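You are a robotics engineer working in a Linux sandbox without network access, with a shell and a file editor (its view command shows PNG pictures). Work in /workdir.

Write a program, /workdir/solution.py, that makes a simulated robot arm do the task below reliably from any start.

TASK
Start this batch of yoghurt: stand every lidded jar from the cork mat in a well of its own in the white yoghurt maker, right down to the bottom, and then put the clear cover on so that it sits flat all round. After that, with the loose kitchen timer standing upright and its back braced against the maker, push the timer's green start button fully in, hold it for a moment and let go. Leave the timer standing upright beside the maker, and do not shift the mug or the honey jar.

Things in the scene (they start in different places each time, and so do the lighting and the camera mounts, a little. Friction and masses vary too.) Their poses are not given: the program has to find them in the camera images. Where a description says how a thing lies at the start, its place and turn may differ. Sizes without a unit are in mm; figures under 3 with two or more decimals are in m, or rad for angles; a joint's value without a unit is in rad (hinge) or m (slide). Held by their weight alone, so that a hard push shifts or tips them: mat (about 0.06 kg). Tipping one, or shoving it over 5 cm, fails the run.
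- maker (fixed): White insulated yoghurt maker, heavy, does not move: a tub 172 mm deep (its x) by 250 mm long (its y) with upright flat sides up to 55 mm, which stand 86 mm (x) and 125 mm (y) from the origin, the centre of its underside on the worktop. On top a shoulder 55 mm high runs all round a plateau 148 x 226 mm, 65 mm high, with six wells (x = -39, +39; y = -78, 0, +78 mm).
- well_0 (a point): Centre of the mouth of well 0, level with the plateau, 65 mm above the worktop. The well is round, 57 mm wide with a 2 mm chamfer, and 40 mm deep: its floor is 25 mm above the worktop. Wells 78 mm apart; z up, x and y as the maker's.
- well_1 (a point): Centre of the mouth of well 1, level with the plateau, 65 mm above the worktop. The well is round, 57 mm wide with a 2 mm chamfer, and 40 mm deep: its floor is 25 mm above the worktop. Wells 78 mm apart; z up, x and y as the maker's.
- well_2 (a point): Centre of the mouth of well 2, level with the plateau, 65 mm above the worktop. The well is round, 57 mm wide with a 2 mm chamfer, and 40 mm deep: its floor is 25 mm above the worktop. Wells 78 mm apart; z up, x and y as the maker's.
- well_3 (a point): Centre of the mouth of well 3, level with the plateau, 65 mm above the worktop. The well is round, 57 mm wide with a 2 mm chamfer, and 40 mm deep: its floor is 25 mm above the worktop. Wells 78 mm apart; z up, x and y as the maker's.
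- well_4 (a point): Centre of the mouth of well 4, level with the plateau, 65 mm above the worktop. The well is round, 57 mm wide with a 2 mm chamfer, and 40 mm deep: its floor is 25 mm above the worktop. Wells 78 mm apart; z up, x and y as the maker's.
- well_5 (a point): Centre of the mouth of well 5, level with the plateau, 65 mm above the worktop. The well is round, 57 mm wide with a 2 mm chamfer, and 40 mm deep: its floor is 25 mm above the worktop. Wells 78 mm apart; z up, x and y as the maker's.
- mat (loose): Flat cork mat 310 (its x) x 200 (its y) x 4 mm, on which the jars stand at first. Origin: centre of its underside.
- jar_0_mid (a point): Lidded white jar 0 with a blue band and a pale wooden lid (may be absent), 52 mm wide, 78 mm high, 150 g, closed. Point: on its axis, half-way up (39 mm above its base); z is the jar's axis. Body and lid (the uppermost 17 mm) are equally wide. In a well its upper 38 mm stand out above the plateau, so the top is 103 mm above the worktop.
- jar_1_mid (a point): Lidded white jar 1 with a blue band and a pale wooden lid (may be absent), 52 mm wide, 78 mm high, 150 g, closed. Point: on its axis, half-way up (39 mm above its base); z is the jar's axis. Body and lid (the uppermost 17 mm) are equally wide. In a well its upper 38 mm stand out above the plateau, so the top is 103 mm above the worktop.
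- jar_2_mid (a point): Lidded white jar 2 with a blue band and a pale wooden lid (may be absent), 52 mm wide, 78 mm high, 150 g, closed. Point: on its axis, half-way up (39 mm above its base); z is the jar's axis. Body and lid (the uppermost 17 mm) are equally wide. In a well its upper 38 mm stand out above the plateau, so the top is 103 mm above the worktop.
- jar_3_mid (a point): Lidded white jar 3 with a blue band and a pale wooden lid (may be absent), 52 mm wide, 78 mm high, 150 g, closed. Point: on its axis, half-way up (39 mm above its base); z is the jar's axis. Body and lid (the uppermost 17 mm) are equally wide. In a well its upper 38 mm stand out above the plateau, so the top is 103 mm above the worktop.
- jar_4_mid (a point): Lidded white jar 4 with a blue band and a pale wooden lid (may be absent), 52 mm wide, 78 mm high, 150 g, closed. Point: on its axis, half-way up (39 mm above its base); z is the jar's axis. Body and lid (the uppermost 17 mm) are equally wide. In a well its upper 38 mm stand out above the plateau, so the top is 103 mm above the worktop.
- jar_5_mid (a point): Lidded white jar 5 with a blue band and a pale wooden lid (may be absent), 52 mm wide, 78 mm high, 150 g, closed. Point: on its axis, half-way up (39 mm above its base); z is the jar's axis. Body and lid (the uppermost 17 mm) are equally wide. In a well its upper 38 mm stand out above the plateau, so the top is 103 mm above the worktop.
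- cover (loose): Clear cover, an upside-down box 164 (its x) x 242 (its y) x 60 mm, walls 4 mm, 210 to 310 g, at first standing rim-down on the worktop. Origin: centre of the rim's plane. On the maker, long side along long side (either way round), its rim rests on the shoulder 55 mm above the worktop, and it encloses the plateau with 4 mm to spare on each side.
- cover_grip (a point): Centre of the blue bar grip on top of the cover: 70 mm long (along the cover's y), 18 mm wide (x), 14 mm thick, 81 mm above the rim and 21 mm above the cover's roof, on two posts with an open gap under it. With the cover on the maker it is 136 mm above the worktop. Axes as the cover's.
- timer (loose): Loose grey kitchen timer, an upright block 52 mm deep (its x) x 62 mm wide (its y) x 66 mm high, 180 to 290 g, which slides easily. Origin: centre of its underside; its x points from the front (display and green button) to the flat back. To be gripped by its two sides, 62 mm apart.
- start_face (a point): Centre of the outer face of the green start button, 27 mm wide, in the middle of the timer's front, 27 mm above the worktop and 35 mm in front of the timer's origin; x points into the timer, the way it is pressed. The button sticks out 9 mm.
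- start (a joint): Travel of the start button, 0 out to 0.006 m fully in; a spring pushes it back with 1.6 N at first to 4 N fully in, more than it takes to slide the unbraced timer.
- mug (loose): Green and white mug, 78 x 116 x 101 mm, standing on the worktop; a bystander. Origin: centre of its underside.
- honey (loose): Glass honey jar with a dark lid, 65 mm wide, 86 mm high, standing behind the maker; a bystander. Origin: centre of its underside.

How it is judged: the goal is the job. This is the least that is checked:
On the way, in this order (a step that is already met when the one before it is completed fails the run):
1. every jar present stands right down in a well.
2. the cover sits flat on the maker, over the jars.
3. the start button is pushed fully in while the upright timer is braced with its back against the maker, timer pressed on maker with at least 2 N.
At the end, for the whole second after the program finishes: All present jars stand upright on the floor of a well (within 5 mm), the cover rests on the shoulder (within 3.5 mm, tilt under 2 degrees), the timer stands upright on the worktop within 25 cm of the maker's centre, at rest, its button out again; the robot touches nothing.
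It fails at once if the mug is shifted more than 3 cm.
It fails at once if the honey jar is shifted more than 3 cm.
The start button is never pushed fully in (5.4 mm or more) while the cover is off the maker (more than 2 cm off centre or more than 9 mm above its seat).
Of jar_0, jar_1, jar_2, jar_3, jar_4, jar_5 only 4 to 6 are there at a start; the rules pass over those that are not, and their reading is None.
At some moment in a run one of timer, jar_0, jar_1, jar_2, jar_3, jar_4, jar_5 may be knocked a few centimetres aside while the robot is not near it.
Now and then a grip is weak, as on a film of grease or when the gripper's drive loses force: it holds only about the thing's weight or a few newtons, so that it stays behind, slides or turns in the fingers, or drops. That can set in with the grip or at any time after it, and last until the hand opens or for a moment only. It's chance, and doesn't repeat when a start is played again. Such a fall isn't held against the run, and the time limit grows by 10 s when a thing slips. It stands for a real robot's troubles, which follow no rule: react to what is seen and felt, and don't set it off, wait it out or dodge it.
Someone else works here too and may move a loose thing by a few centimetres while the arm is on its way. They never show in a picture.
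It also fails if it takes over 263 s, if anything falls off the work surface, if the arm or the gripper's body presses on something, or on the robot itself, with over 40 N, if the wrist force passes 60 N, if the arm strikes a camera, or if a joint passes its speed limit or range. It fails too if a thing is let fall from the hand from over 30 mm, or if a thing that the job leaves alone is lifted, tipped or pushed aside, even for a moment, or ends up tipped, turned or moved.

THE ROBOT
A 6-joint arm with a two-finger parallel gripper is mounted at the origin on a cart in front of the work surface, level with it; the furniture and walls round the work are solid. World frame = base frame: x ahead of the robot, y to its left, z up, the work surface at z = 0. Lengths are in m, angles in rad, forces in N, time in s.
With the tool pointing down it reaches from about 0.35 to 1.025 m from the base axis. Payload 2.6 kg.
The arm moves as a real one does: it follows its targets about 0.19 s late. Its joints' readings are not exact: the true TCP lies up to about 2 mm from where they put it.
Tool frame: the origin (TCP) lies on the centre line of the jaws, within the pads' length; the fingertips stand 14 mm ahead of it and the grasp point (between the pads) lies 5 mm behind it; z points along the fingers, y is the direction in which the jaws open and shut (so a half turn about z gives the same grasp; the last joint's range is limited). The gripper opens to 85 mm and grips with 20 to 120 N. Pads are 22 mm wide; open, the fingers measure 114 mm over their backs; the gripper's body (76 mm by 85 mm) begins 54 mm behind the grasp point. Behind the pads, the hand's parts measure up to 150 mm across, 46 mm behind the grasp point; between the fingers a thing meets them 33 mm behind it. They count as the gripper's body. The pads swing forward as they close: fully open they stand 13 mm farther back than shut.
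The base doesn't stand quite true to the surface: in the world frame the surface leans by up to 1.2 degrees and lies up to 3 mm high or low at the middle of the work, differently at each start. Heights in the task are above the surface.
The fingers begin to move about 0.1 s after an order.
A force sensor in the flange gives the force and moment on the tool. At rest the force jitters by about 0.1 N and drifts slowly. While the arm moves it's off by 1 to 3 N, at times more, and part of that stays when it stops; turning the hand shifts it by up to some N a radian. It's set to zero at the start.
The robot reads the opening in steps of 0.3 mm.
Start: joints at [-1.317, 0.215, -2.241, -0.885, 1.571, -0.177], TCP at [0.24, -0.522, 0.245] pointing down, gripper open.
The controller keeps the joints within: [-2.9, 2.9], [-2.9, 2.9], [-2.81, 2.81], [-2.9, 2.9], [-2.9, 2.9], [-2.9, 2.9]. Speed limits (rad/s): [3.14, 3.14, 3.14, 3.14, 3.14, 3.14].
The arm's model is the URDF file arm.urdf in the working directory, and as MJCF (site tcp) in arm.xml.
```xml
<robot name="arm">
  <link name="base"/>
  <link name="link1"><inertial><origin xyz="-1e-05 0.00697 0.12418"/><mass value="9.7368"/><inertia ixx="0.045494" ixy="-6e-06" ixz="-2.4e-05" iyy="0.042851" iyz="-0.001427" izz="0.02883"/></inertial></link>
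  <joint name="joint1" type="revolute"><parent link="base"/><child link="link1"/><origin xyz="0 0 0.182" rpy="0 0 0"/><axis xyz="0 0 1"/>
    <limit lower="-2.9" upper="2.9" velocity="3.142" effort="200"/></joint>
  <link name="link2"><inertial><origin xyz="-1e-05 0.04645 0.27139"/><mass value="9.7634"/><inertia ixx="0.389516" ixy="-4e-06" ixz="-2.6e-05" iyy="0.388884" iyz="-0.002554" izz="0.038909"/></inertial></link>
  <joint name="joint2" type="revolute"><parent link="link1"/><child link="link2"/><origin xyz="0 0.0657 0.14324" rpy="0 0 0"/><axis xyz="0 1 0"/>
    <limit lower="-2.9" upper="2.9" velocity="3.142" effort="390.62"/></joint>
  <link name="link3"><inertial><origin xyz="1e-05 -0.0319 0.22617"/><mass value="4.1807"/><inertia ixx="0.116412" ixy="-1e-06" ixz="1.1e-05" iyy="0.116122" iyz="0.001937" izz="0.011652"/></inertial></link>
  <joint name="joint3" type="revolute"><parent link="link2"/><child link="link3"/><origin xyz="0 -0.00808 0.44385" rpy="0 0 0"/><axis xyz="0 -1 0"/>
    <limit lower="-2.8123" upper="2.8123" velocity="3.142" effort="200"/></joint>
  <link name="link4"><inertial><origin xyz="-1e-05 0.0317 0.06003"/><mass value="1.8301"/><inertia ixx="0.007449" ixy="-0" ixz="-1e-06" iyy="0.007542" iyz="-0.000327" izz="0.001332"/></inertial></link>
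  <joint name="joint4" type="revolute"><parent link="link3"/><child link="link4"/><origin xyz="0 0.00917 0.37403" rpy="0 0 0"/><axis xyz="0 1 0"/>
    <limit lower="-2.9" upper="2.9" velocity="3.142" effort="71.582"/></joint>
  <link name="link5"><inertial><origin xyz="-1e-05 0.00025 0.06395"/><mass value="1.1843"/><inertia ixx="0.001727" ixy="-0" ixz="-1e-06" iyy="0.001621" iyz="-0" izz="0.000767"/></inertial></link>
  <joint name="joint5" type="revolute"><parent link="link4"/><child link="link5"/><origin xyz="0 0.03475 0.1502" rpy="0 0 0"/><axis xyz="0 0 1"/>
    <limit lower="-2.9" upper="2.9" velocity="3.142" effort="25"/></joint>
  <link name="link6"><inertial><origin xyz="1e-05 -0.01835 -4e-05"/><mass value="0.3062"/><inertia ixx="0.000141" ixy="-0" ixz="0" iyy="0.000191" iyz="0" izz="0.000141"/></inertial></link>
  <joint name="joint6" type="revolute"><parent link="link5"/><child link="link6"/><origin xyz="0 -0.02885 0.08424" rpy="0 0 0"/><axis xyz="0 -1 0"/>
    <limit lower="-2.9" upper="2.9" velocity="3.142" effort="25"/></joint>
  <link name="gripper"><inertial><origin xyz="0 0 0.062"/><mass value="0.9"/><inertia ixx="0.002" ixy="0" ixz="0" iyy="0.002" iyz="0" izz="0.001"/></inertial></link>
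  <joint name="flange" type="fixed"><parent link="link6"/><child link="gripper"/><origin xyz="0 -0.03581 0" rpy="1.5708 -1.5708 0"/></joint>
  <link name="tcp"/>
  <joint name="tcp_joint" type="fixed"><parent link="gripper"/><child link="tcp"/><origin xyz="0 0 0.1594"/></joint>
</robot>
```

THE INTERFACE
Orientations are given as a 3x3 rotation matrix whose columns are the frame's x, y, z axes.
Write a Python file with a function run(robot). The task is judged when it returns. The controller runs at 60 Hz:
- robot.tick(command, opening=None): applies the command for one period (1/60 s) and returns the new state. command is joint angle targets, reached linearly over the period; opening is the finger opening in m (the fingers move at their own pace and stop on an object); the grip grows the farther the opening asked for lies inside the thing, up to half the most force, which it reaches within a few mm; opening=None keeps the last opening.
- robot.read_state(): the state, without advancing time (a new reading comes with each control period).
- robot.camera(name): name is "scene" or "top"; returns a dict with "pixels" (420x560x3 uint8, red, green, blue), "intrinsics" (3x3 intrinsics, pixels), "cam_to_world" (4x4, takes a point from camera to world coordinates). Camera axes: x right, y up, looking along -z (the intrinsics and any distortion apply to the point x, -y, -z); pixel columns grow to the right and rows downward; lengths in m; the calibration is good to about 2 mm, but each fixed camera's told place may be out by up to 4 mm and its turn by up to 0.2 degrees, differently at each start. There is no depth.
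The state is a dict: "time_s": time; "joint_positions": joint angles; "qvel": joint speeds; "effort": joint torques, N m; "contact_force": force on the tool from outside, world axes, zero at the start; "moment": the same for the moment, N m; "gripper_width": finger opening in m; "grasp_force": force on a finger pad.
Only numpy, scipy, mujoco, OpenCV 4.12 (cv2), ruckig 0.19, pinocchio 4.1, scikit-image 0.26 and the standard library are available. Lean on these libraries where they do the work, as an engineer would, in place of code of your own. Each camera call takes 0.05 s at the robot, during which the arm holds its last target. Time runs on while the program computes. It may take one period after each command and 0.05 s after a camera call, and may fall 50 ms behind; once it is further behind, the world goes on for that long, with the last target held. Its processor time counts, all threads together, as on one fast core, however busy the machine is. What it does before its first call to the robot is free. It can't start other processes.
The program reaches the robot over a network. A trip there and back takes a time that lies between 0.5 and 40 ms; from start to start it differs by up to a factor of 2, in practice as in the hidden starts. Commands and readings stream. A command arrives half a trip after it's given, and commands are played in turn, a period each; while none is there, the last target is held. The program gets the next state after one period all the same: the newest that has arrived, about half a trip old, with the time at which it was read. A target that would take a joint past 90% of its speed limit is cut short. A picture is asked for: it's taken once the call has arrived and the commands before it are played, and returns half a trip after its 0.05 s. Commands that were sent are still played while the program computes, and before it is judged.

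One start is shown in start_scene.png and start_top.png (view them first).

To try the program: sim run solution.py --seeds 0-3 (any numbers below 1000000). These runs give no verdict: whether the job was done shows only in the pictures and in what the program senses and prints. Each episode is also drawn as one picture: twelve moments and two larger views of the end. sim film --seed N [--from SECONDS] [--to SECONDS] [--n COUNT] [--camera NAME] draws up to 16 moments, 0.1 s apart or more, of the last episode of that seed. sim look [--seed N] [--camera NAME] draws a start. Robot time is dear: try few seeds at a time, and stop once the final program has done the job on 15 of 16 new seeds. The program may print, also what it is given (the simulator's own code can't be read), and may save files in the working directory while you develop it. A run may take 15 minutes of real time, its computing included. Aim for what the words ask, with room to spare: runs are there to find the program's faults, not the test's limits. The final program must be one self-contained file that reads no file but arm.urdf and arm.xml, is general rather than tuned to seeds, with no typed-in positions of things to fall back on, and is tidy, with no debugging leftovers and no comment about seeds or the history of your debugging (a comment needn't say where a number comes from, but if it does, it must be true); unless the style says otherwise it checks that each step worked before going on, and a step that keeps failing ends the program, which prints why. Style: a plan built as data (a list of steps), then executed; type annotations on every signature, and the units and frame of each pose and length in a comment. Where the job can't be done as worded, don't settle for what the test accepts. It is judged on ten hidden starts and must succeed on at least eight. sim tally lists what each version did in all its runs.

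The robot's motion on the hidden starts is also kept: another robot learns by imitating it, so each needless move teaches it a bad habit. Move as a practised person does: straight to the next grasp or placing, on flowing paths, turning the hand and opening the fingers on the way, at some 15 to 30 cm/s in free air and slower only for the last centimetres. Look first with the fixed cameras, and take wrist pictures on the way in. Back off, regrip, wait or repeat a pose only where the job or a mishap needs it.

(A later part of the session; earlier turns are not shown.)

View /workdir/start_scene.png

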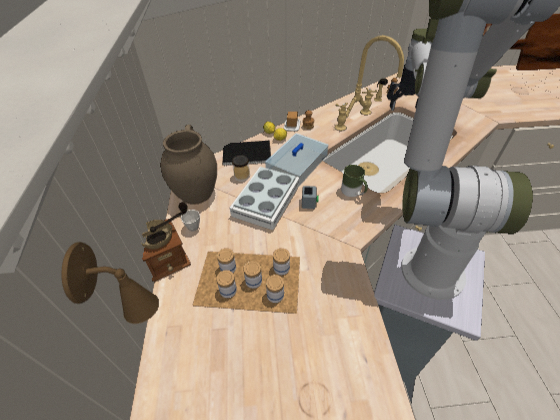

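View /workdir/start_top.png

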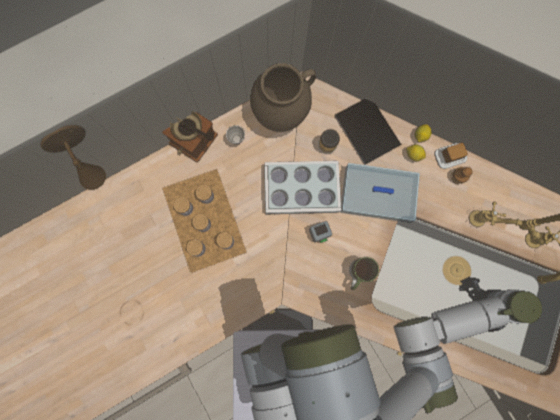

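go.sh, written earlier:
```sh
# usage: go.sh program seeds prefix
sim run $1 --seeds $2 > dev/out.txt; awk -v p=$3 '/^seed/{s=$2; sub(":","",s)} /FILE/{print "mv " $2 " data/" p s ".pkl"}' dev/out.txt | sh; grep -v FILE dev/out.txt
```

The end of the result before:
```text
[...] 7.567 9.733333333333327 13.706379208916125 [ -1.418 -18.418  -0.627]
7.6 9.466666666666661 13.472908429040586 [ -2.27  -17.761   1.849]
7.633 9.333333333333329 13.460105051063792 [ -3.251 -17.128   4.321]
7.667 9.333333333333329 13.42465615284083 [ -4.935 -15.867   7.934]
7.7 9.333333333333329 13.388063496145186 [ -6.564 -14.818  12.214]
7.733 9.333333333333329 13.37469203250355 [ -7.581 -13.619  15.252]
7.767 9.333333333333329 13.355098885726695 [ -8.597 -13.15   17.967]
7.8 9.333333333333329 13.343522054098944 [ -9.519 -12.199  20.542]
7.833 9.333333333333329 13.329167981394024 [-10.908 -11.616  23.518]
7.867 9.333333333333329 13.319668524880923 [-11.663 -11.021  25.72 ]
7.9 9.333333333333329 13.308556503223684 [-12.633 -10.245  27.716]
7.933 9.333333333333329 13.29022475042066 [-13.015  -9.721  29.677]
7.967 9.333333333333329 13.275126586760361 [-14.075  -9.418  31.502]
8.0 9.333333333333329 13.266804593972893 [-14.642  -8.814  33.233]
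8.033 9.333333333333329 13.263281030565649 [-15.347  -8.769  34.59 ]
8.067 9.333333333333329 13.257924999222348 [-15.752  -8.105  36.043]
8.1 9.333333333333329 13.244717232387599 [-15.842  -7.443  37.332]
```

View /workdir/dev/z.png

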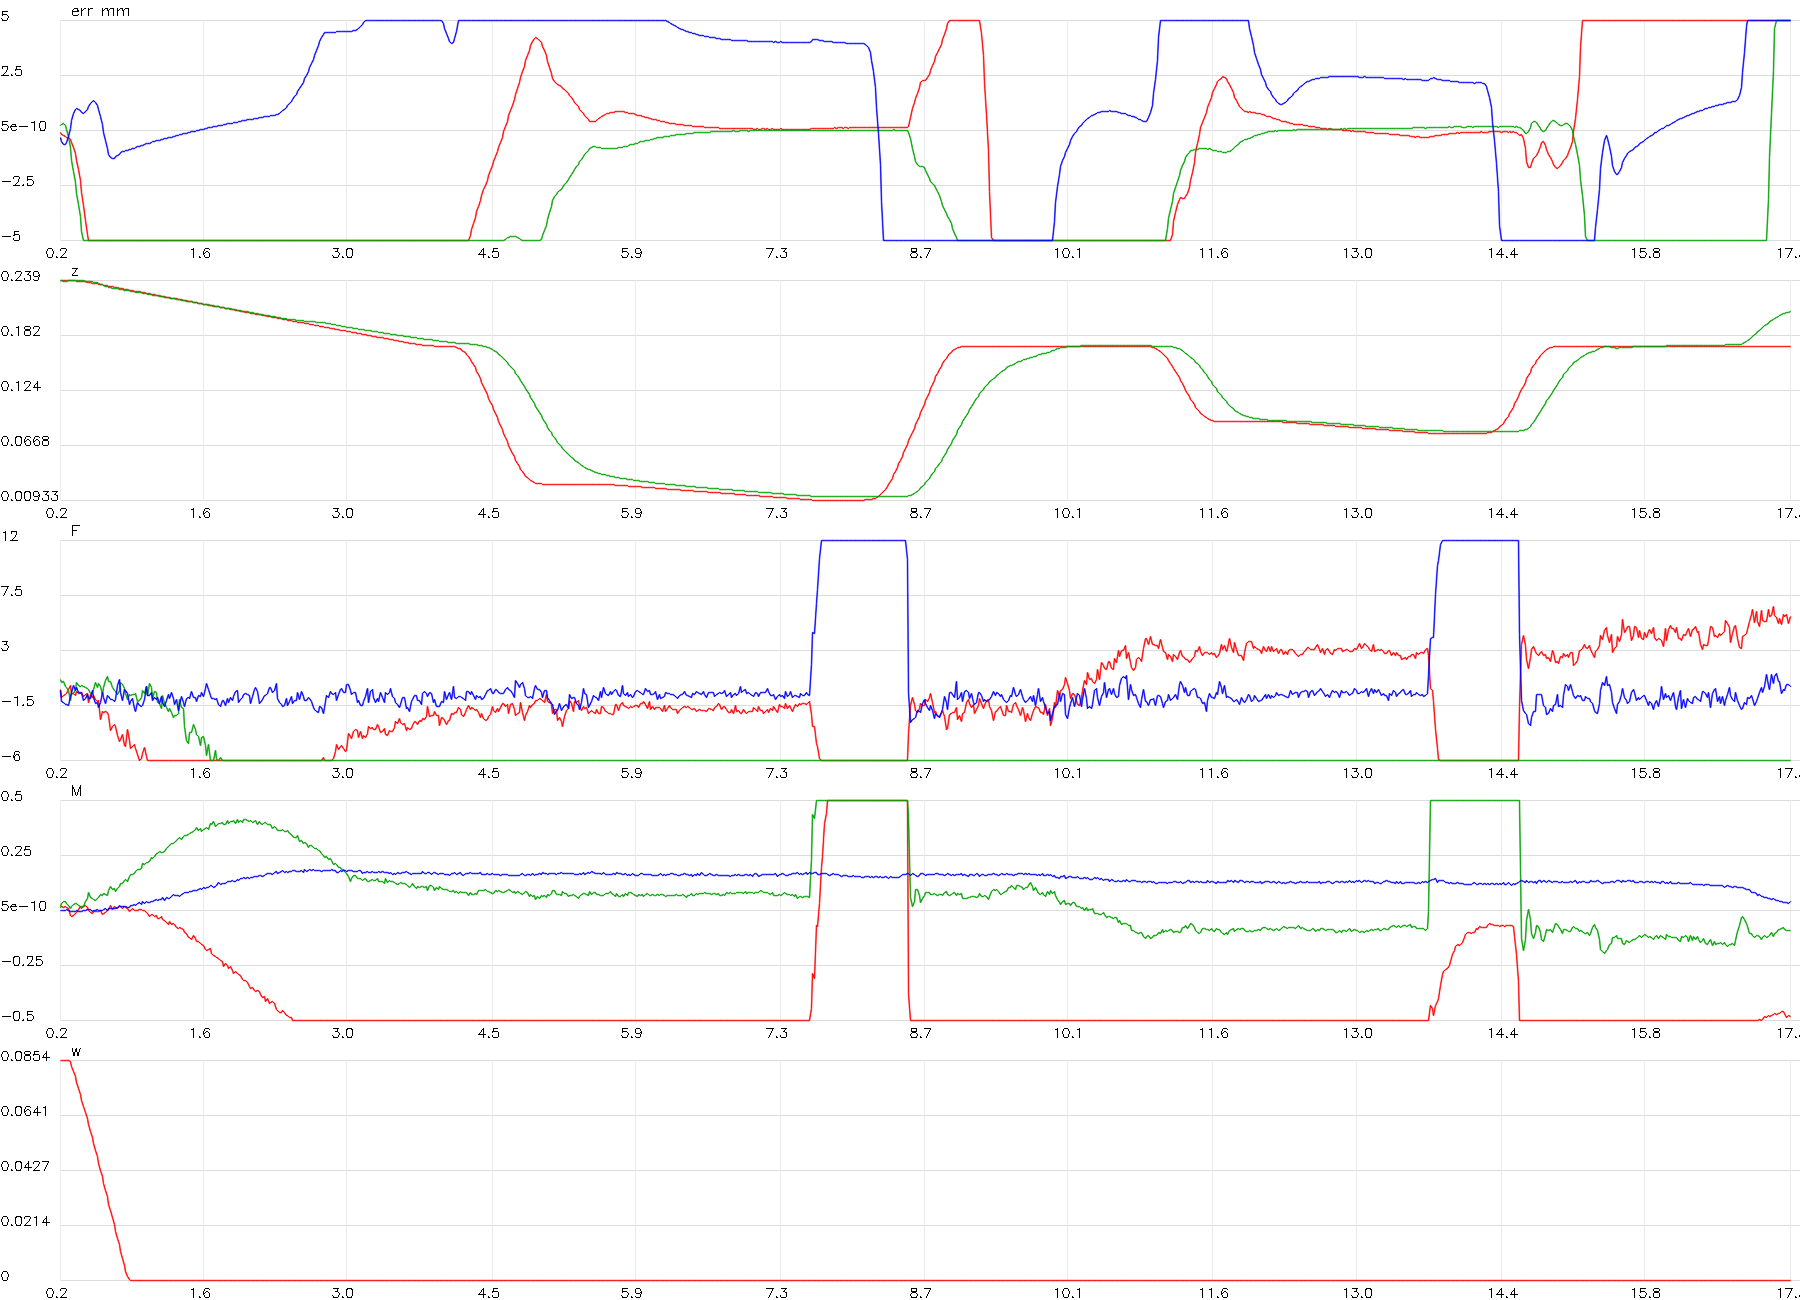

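```bash
cd /workdir; sed -i "s/Rotation.from_euler('ZY',\[yaw,np.pi+tilt\])/Rotation.from_euler('ZYX',[yaw,-tilt,np.pi])/; s/np.arctan2(R\[1,1\],R\[0,1\])-np.pi\/2/np.arctan2(R[1,0],R[0,0])/" dev/mot.py
sed -i 's/probe(.40,-.19,0); probe(m\[0\],m\[1\]+.039,.065); probe(.27,.2,0); probe(.25,.62,0)/A.move([.45,-.1,.2,0,0]); probe(.45,.12,0); probe(.27,.6,0)/; s/,.008,.1,/,.006,.1,/' dev/e1.py
cat dev/vis.py dev/mot.py dev/e1.py > dev/x.py; time sh dev/go.sh dev/x.py 0 e2_; python dev/a1.py data/e2_0.pkl
```

View /workdir/dev/z.png

```text
seed 0: ran (37.69 s, 0.1 s of it while the program computed)
  peaks (forces smoothed over 0.04 s; joint_speed as a share of its limit): {'wrist_N': 26.66, 'joint_speed': 0.45}
  printed:
    [ 0.2392 -0.5183  0.2386 -1.1398  0.    ]
    probe [0.45  0.12  0.003]
    probe [0.27   0.6001 0.0093]
    ins [ 0.6237 -0.0299  0.1238] [-14.6944   1.8527  23.3896]
    ins [ 0.6145 -0.0216  0.124 ] [-14.7352   2.1062  24.2111]
    ins [ 0.6139 -0.0298  0.1104] [ 5.621  -1.4273  4.3177]
seed 0 drawn, picture: /workdir/pics/film_44_0.png
1 run
0 [0.092 0.08  0.035] 0.010698879852984344 0.0009948358191666242
1 [0.116 0.09  0.001] 0.008919178155003205 0.002705709388425297
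2 [0.069 0.073 0.073] 0.012476882512155285 0.002248018340361005
3 [0.093 0.113 0.001] 0.030369500840429775 0.0030507523040065026
4 [0.05 0.08 0.04] 0.0007286657154037535 0.00013248749283780386
5 [0.071 0.086 0.052] 0.012519063482250181 0.000939830224841999
[ 0.015  0.255 -2.602 -1.286  1.571  0.015] [ 0.45   0.108  0.172 -0.     0.   ]
6.875 16.699999999999992 17.82923742779913 [-10.025  -3.502  -0.68 ]
6.908 16.499999999999993 17.63072520684586 [-10.235  -3.125  -0.638]
6.942 16.299999999999994 17.413997117599667 [-9.967 -3.293 -0.633]
6.975 16.099999999999998 17.228120171136148 [-10.001  -3.311  -0.543]
7.008 15.899999999999993 17.028620070362905 [-10.149  -3.739  -0.001]
7.042 15.799999999999995 16.995143330280904 [-11.663  -3.459   3.097]
7.075 15.799999999999995 16.96352582152158 [-13.454  -3.828   5.714]
7.108 15.799999999999995 16.945445444960296 [-14.884  -3.747   8.505]
7.142 15.799999999999995 16.93479133661982 [-15.516  -3.973  10.603]
7.175 15.799999999999995 16.924579874839196 [-16.478  -3.829  11.813]
7.208 15.799999999999995 16.91695015720776 [-17.028  -4.211  12.947]
7.242 15.799999999999995 16.908214908450375 [-17.043  -4.01   13.61 ]
7.275 15.799999999999995 16.90933403593001 [-17.389  -4.062  13.855]
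7.308 15.799999999999995 16.902846201897887 [-17.413  -4.218  14.176]
7.342 15.799999999999995 16.896618496678116 [-17.699  -4.359  14.401]
7.375 15.799999999999995 16.89763687476667 [-17.355  -4.158  14.535]
7.408 15.799999999999995 16.898885777169358 [-18.09   -4.381  14.763]
7.442 15.799999999999995 16.907953078488134 [-18.03   -4.254  14.627]
7.475 15.799999999999995 16.90825343291452 [-17.805  -4.197  14.533]
7.508 15.799999999999995 16.907557028312453 [-18.057  -4.018  14.6  ]

real	1m0.215s
user	0m0.038s
sys	0m0.020s
```

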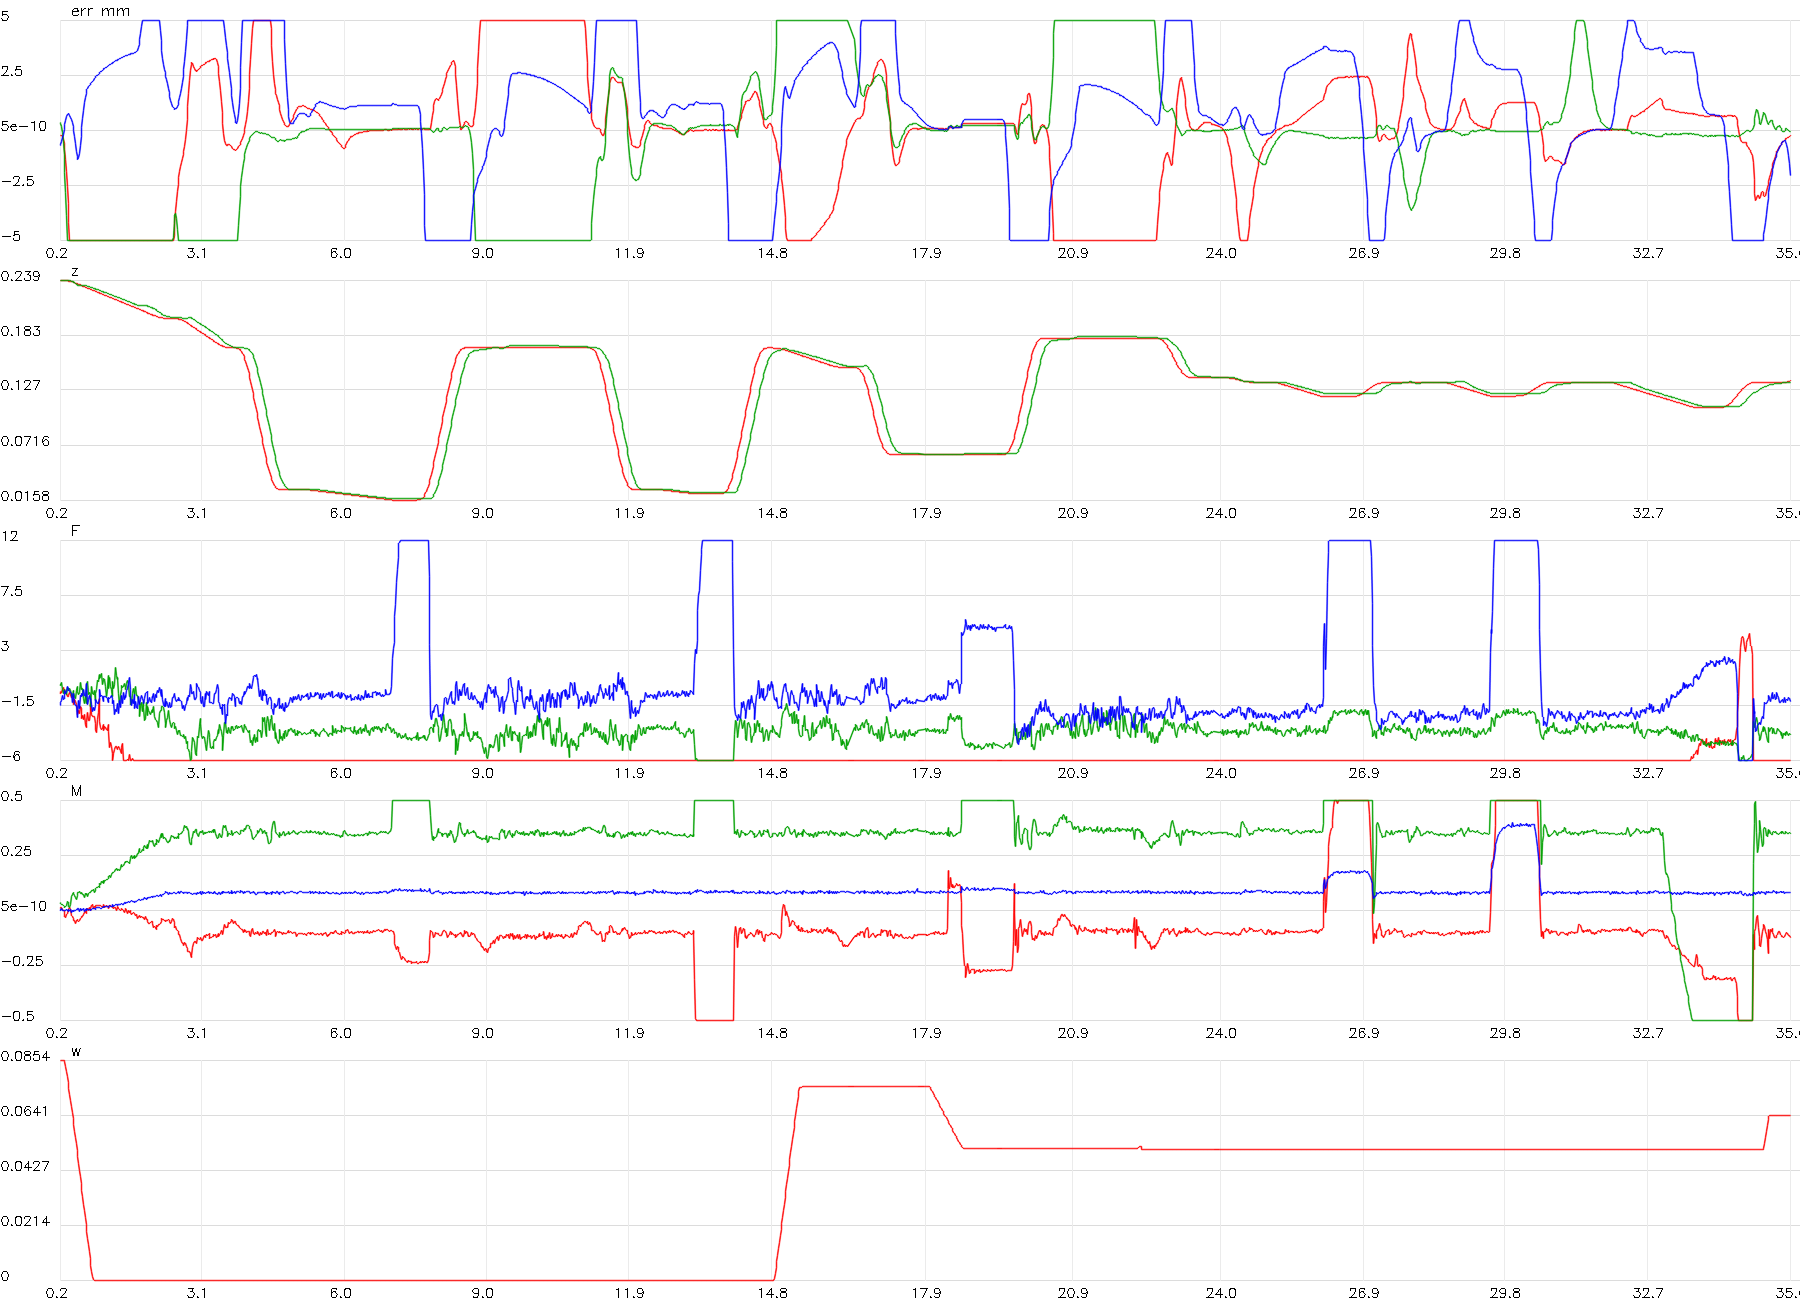

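```bash
cd /workdir; cat > dev/a2.py <<'E'
import pickle,numpy as np,sys; sys.path.insert(0,'dev')
from plot import plot
L,S=pickle.load(open(sys.argv[1],'rb')); a,b=map(float,sys.argv[2:4]); L=[l for l in L if a<=l[1]['time_s']<=b]
t=np.array([l[1]['time_s'] for l in L]); c=np.array([l[2] for l in L]); p=np.array([l[3][:3] for l in L]); f=np.array([l[1]['contact_force'] for l in L]); M=np.array([l[1]['moment'] for l in L])
plot([('z',t,1e3*np.c_[c[:,2],p[:,2]]),('xy',t,1e3*(np.c_[c[:,:2]-p[-1,:2],p[:,:2]-p[-1,:2]]).clip(-.012,.012)),('F',t,f-f[:10].mean(0)),('M',t,M-M[:10].mean(0)),('w',t,[(1e3*l[1]['gripper_width'],1e3*l[4]) for l in L]),('g',t,[l[1]['grasp_force'] for l in L])],sys.argv[4] if len(sys.argv)>4 else 'dev/z.png',H=210)
E
python dev/a2.py data/e2_0.pkl 17.6 23.5;python dev/a2.py data/e2_0.pkl 25 36.5 dev/z2.png
python - <<'E'
import pickle,numpy as np,cv2
L,S=pickle.load(open('/workdir/data/e2_0.pkl','rb'))
for l in L:
    s=l[1]
    if 18.25<s['time_s']<18.85: print(round(s['time_s'],3),round(s['gripper_width']*1e3,2),round(l[4]*1e3,1),round(s['grasp_force'],2),s['contact_force'].round(2),s['moment'].round(3))
r=[np.hstack([cv2.resize(d[n]['pixels'][110:350,120:400,::-1],None,fx=1.4,fy=1.4) for _,_,d in S[1:]]) for n in ('top','scene')]
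cv2.imwrite('/workdir/dev/z3.png',np.vstack(r))
E
```

View /workdir/dev/z.png

View /workdir/dev/z2.png

View /workdir/dev/z3.png

```text
18.258 66.53 62.4 0.0 [-9.83 -3.66 -0.76] [-0.106  0.353  0.082]
18.275 65.77 61.8 0.0 [-10.02  -3.53  -1.05] [-0.107  0.349  0.079]
18.292 65.27 61.2 0.0 [-9.78 -3.5  -1.  ] [-0.103  0.344  0.077]
18.308 64.76 60.6 0.0 [-9.95 -3.85 -0.61] [-0.112  0.345  0.083]
18.325 64.01 60.0 0.0 [-9.83 -3.74 -0.9 ] [-0.109  0.347  0.083]
18.342 63.5 59.4 0.0 [-9.8  -3.82 -1.06] [-0.109  0.351  0.08 ]
18.358 63.0 58.8 0.0 [-9.88 -3.5  -0.84] [-0.107  0.351  0.078]
18.375 62.24 58.2 0.13 [-9.88 -3.55 -0.7 ] [-0.083  0.337  0.083]
18.392 61.74 57.6 0.59 [-10.13  -2.44   0.49] [0.181 0.374 0.082]
18.408 60.98 57.0 0.42 [-9.76 -2.7   0.41] [0.102 0.34  0.085]
18.425 60.48 56.4 0.44 [-9.93 -2.65  0.18] [0.096 0.335 0.08 ]
18.442 59.98 55.8 0.47 [-10.11  -2.18   0.18] [0.149 0.357 0.081]
18.458 59.22 55.2 0.39 [-10.09  -2.54   0.3 ] [0.107 0.354 0.083]
18.475 58.72 54.6 0.42 [-9.73 -2.73 -0.19] [0.104 0.343 0.079]
18.492 58.21 54.0 0.46 [-9.8  -2.63  0.03] [0.114 0.345 0.082]
18.508 57.46 53.4 0.45 [-9.99 -2.5   0.28] [0.104 0.336 0.079]
18.525 56.95 52.8 0.44 [-9.91 -2.82  0.3 ] [0.101 0.338 0.074]
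18.542 56.2 52.2 0.44 [-9.84 -2.63  0.31] [0.109 0.339 0.081]
18.558 55.69 51.6 0.45 [-10.34  -2.63   0.5 ] [0.117 0.346 0.075]
18.575 55.19 51.0 0.45 [-10.04  -2.44   0.59] [0.122 0.345 0.074]
18.592 54.43 50.4 0.44 [-10.09  -2.39   0.48] [0.113 0.348 0.08 ]
18.608 53.93 49.8 0.44 [-10.17  -2.68   0.07] [0.112 0.353 0.078]
18.625 53.42 49.2 0.44 [-10.1   -2.36  -0.53] [0.116 0.351 0.082]
18.642 52.67 48.6 0.45 [-10.3   -2.65   0.17] [0.105 0.352 0.08 ]
18.658 52.16 48.0 1.49 [-10.36  -2.5    0.24] [0.033 0.394 0.077]
18.675 51.66 47.4 14.81 [-11.07  -3.31   4.43] [-0.07   0.609  0.107]
18.692 51.41 46.8 33.31 [-11.51  -4.22   4.17] [-0.106  0.612  0.091]
18.708 50.9 46.2 50.9 [-11.5   -4.25   4.37] [-0.198  0.696  0.095]
18.725 50.9 45.6 61.43 [-11.85  -4.48   4.6 ] [-0.253  0.745  0.089]
18.742 50.9 45.0 61.26 [-12.05  -4.83   5.18] [-0.256  0.758  0.094]
18.758 50.9 44.4 61.25 [-12.33  -4.75   5.49] [-0.306  0.839  0.094]
18.775 50.9 43.8 61.26 [-12.37  -4.83   5.08] [-0.279  0.834  0.104]
18.792 50.9 43.2 61.27 [-11.94  -4.8    4.7 ] [-0.242  0.794  0.102]
18.808 50.9 42.6 61.27 [-11.9   -4.65   4.97] [-0.265  0.81   0.095]
18.825 50.9 42.0 61.26 [-11.97  -4.94   4.92] [-0.288  0.805  0.088]
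18.842 50.9 41.4 61.26 [-12.23  -4.79   4.62] [-0.285  0.787  0.092]
```

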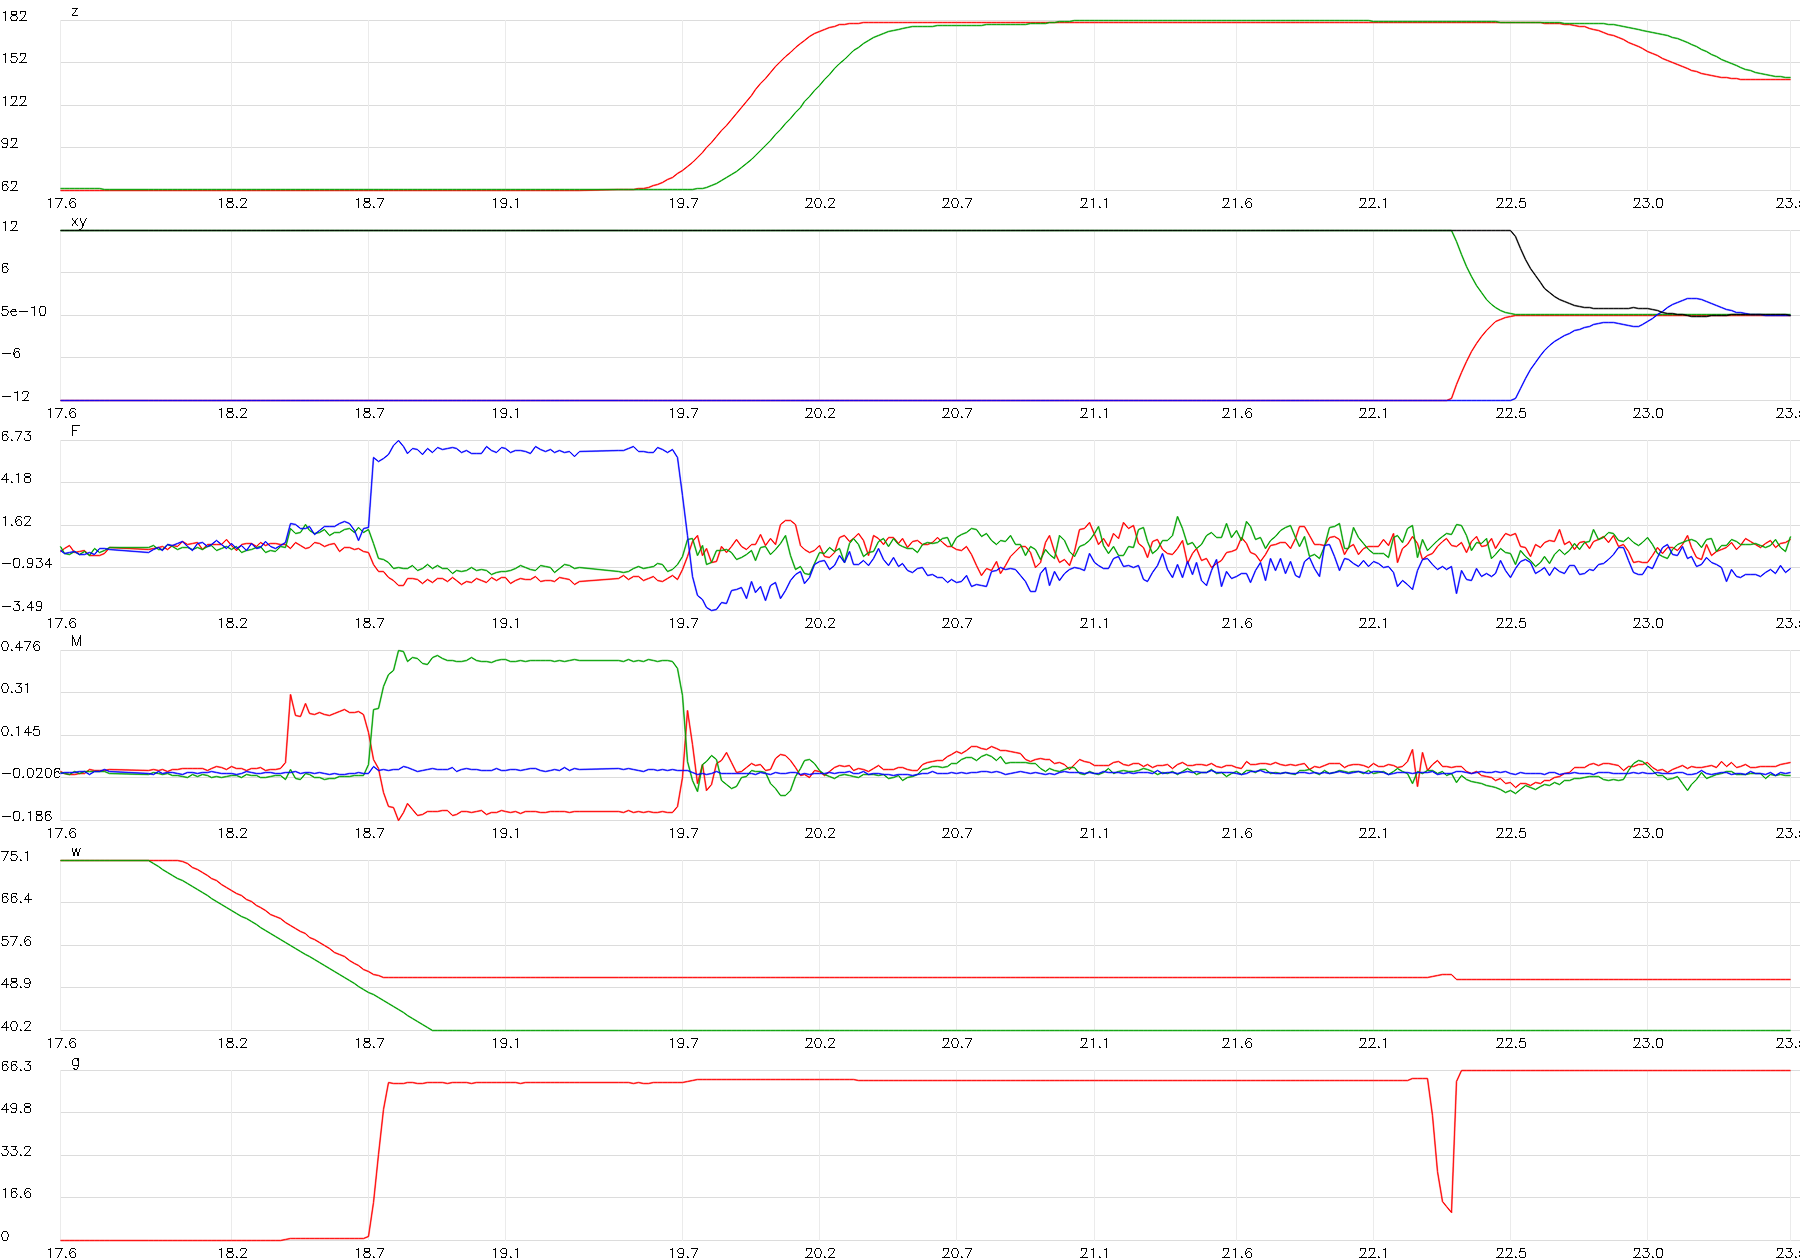

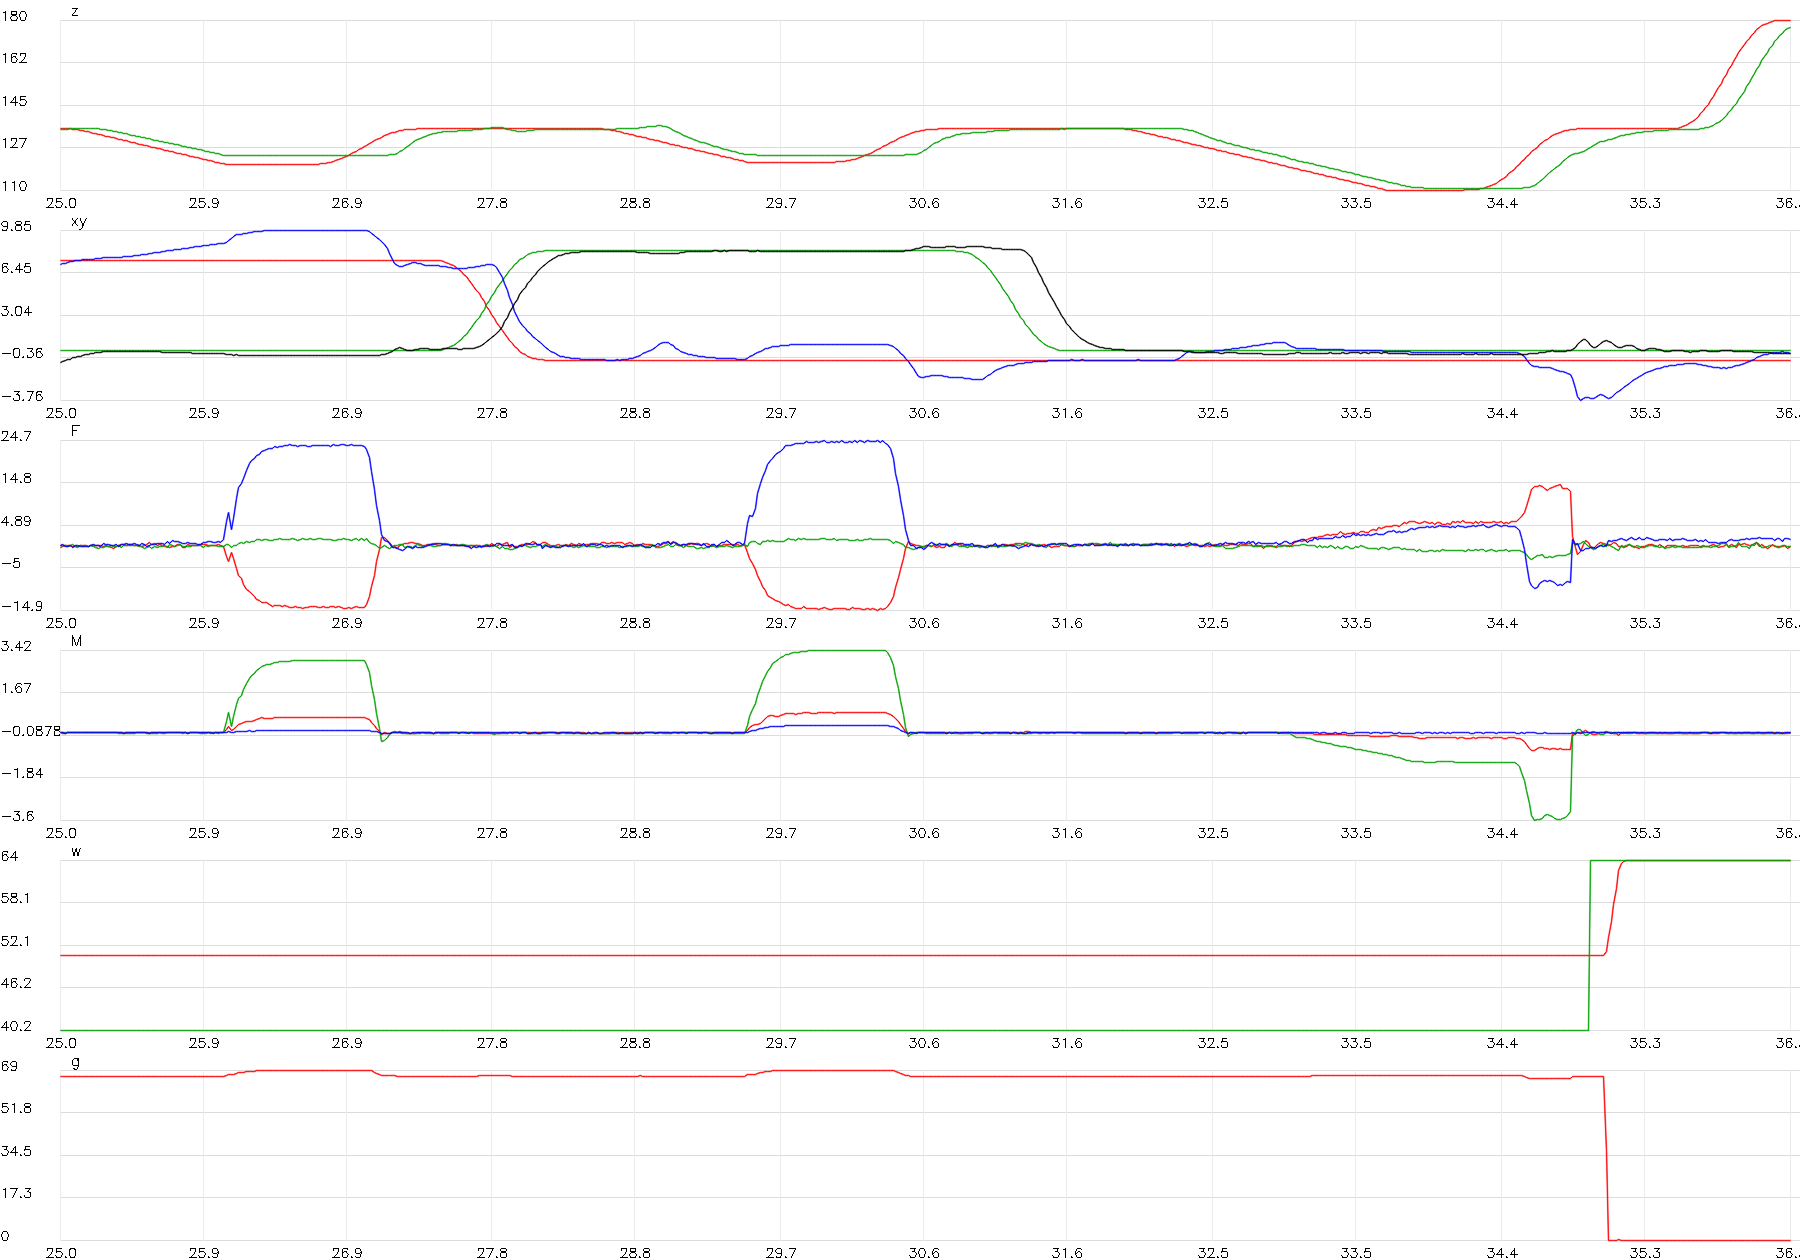

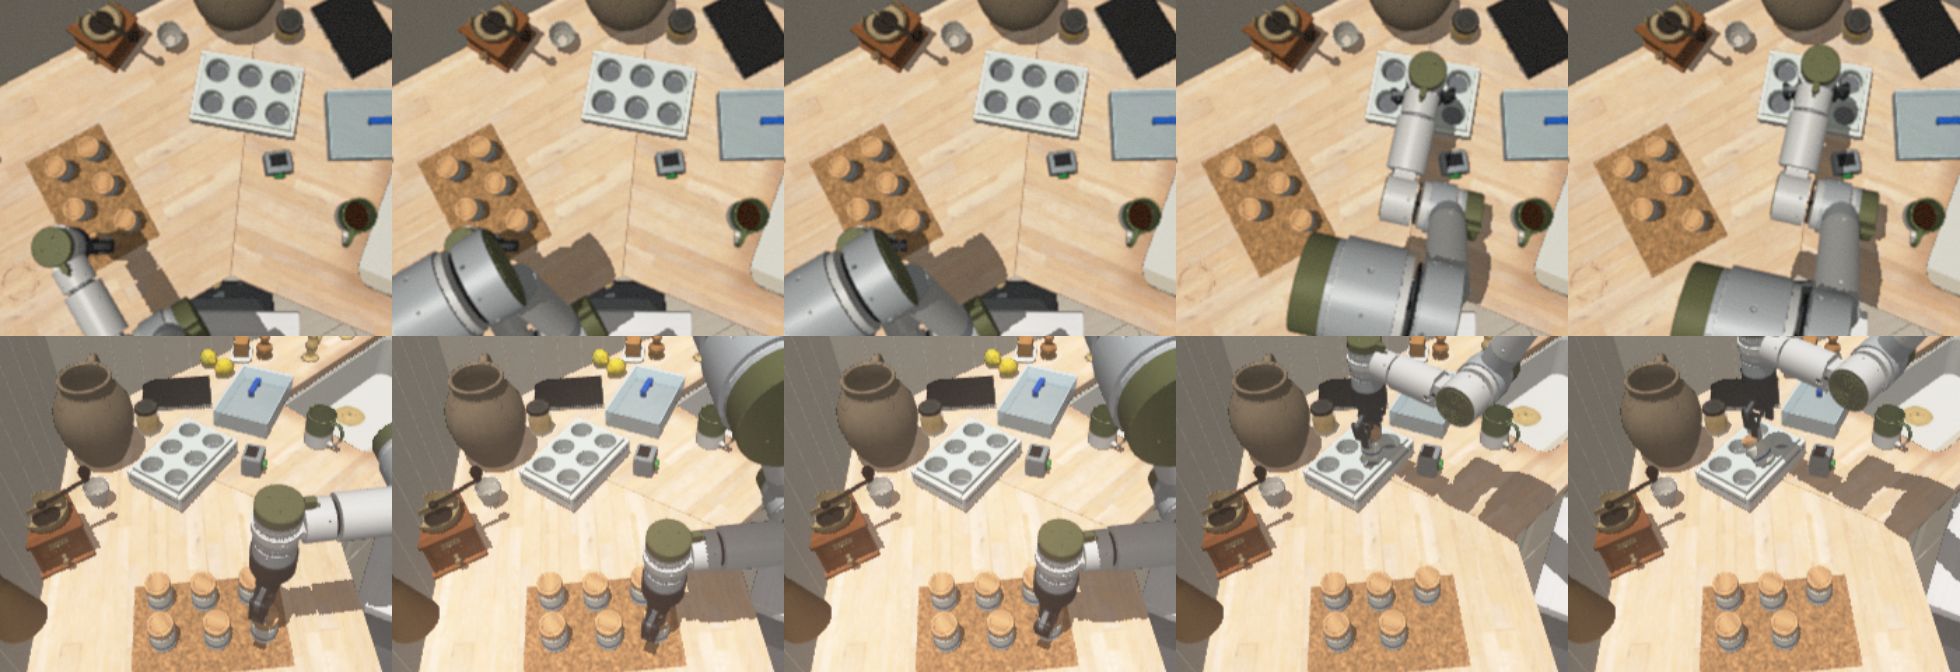

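```bash
cd /workdir; cat >> dev/vis.py <<'E'
def roof_edges(eye): return rect([0,0,.06],.082,.121,24,None,25,.008)
def bar_edges(eye): return silhouette(eye,.008,.034,.075,.087,8,unblue,.04,.003)
E
cat > dev/t7.py <<'E'
import sys,pickle,time; sys.path.insert(0,'dev')
from vis import *
np.set_printoptions(precision=2,suppress=True,linewidth=200)
SC=[];D={k:[] for k in ('roof','bar','timer','jar','well','sil')};Y=[]
for s in range(40):
    top,sc=V=views_of(pickle.load(open(f'data/s{s}.pkl','rb')))
    m,_=find_maker(top); c,_=find_cover(top); t,qt=find_timer(top); J=[j[0] for j in find_jars(V,*AREA) if j[2]>.52]
    r=[];o={k:[] for k in D};y=[]
    for v in V:
        p=fit([v],m,maker_edges,(0,1,3),(4,3,2,1.5))[0]; P,uv,n,d,w=measure(v,p,maker_edges(0),1.5)
        W=np.repeat(place(p,np.c_[WELLS,[.065]*6]),24,0); C=p[:3]+.065*UP; Lw=(W-C)@rot_z(p[3]); R=rot_z(p[3])
        mv=[np.array([1,0,0]),np.array([0,1,0]),np.cross(UP,P-C),Lw[:,:1]*R[:,0],Lw[:,1:2]*R[:,1],(P-W)/.0284]
        A=np.stack([((v.project(P+1e-4*k)-uv)*n).sum(1)/1e-4 for k in mv],1); ok=(w>.5)&(abs(d)<.8)
        x=np.linalg.lstsq(A[ok],d[ok])[0]; r+=[x[3]*100,x[4]*100,x[5]*1e3]
        b=fit([v],c,bar_edges,(0,1,3),(4,3,2,1.5))[0]; rf,q=fit([v],b,roof_edges,(0,1,3),(2.5,2,1.5,1.5)); y+=[np.degrees(rf[3]),np.degrees(b[3]),q]
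        def offs(p,E):
            P,uv,n,d,w=measure(v,p,E,2); q=v.at_height(uv+d[:,None]*n,P[:,2:])-P
            O=np.vstack([e.outward for e in E])@rot_z(p[3]).T; dd=(q*O).sum(1).reshape(len(E),-1); return np.median(dd,1)*1e3
        rr=offs(rf,roof_edges(0)); o['roof'].append([rr[0]+rr[2],rr[1]+rr[3]]); o['bar'].append((b-rf)[:2]*1e3)
        tt=fit([v],t,timer_edges,(0,1,3),(4,3,2,1.5))[0]; rr=offs(tt,timer_edges(0)); o['timer'].append([rr[0]+rr[2],rr[1]+rr[3]])
        o['sil'].append(offs(tt,silhouette(rot_z(-tt[3])@(v.eye-tt[:3]),.026,.031,0.002,.064,8,None,25,.008)))
        o['well'].append(p[:2]*1e3); o['jar'].append(np.r_[np.mean([fit([v],j,jar_edges,(0,1),(4,3,2,1.5))[0][:2] for j in J],0),rf[:2]]*1e3)
    SC.append(r); Y.append([y[0]-y[3],y[0]-y[1],y[3]-y[4],y[2],y[5]])
    for k in D: D[k].append(np.ravel(o[k]) if k not in('jar','well') else np.subtract(*o[k]))
def rep(k,a): a=np.array(a); print(k,np.median(a,0),1.48*np.median(abs(a-np.median(a,0)),0),a.std(0))
rep('scale',SC); rep('yaw',Y)
for k in D: rep(k,D[k])
E
OMP_NUM_THREADS=1 python dev/t7.py
```

```text
scale [-0.5  -0.2   0.21 -0.34 -0.36 -0.25] [0.44 0.23 0.28 0.71 0.87 0.33] [0.46 0.22 0.31 0.72 0.9  0.29]
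yaw [0.25 0.2  0.3  0.77 0.75] [0.71 0.51 0.94 0.12 0.12] [0.91 0.7  1.81 0.13 0.12]
roof [-1.4  -1.17 -2.51 -6.18] [3.85 4.38 4.03 2.42] [3.04 3.59 3.53 4.2 ]
bar [ 2.5  -3.6   1.29 -1.6 ] [2.22 2.88 1.58 2.9 ] [2.11 2.61 1.49 3.2 ]
timer [-1.1  -1.5   0.12  0.07] [1.55 0.62 1.54 1.35] [4.22 0.57 1.96 1.19]
jar [-0.21  6.   -0.9  -0.57] [5.22 4.62 4.64 6.61] [3.93 4.51 4.54 6.86]
well [ 0.73 -0.97] [5.15 4.89] [4.45 4.76]
sil [ 1.96  0.78 -2.36  0.36  2.   -6.89 -3.43 -0.  ] [4.46 1.26 2.9  1.34 3.95 1.26 3.21 1.21] [3.97 1.52 2.82 2.71 5.63 3.05 3.21 2.93]
```

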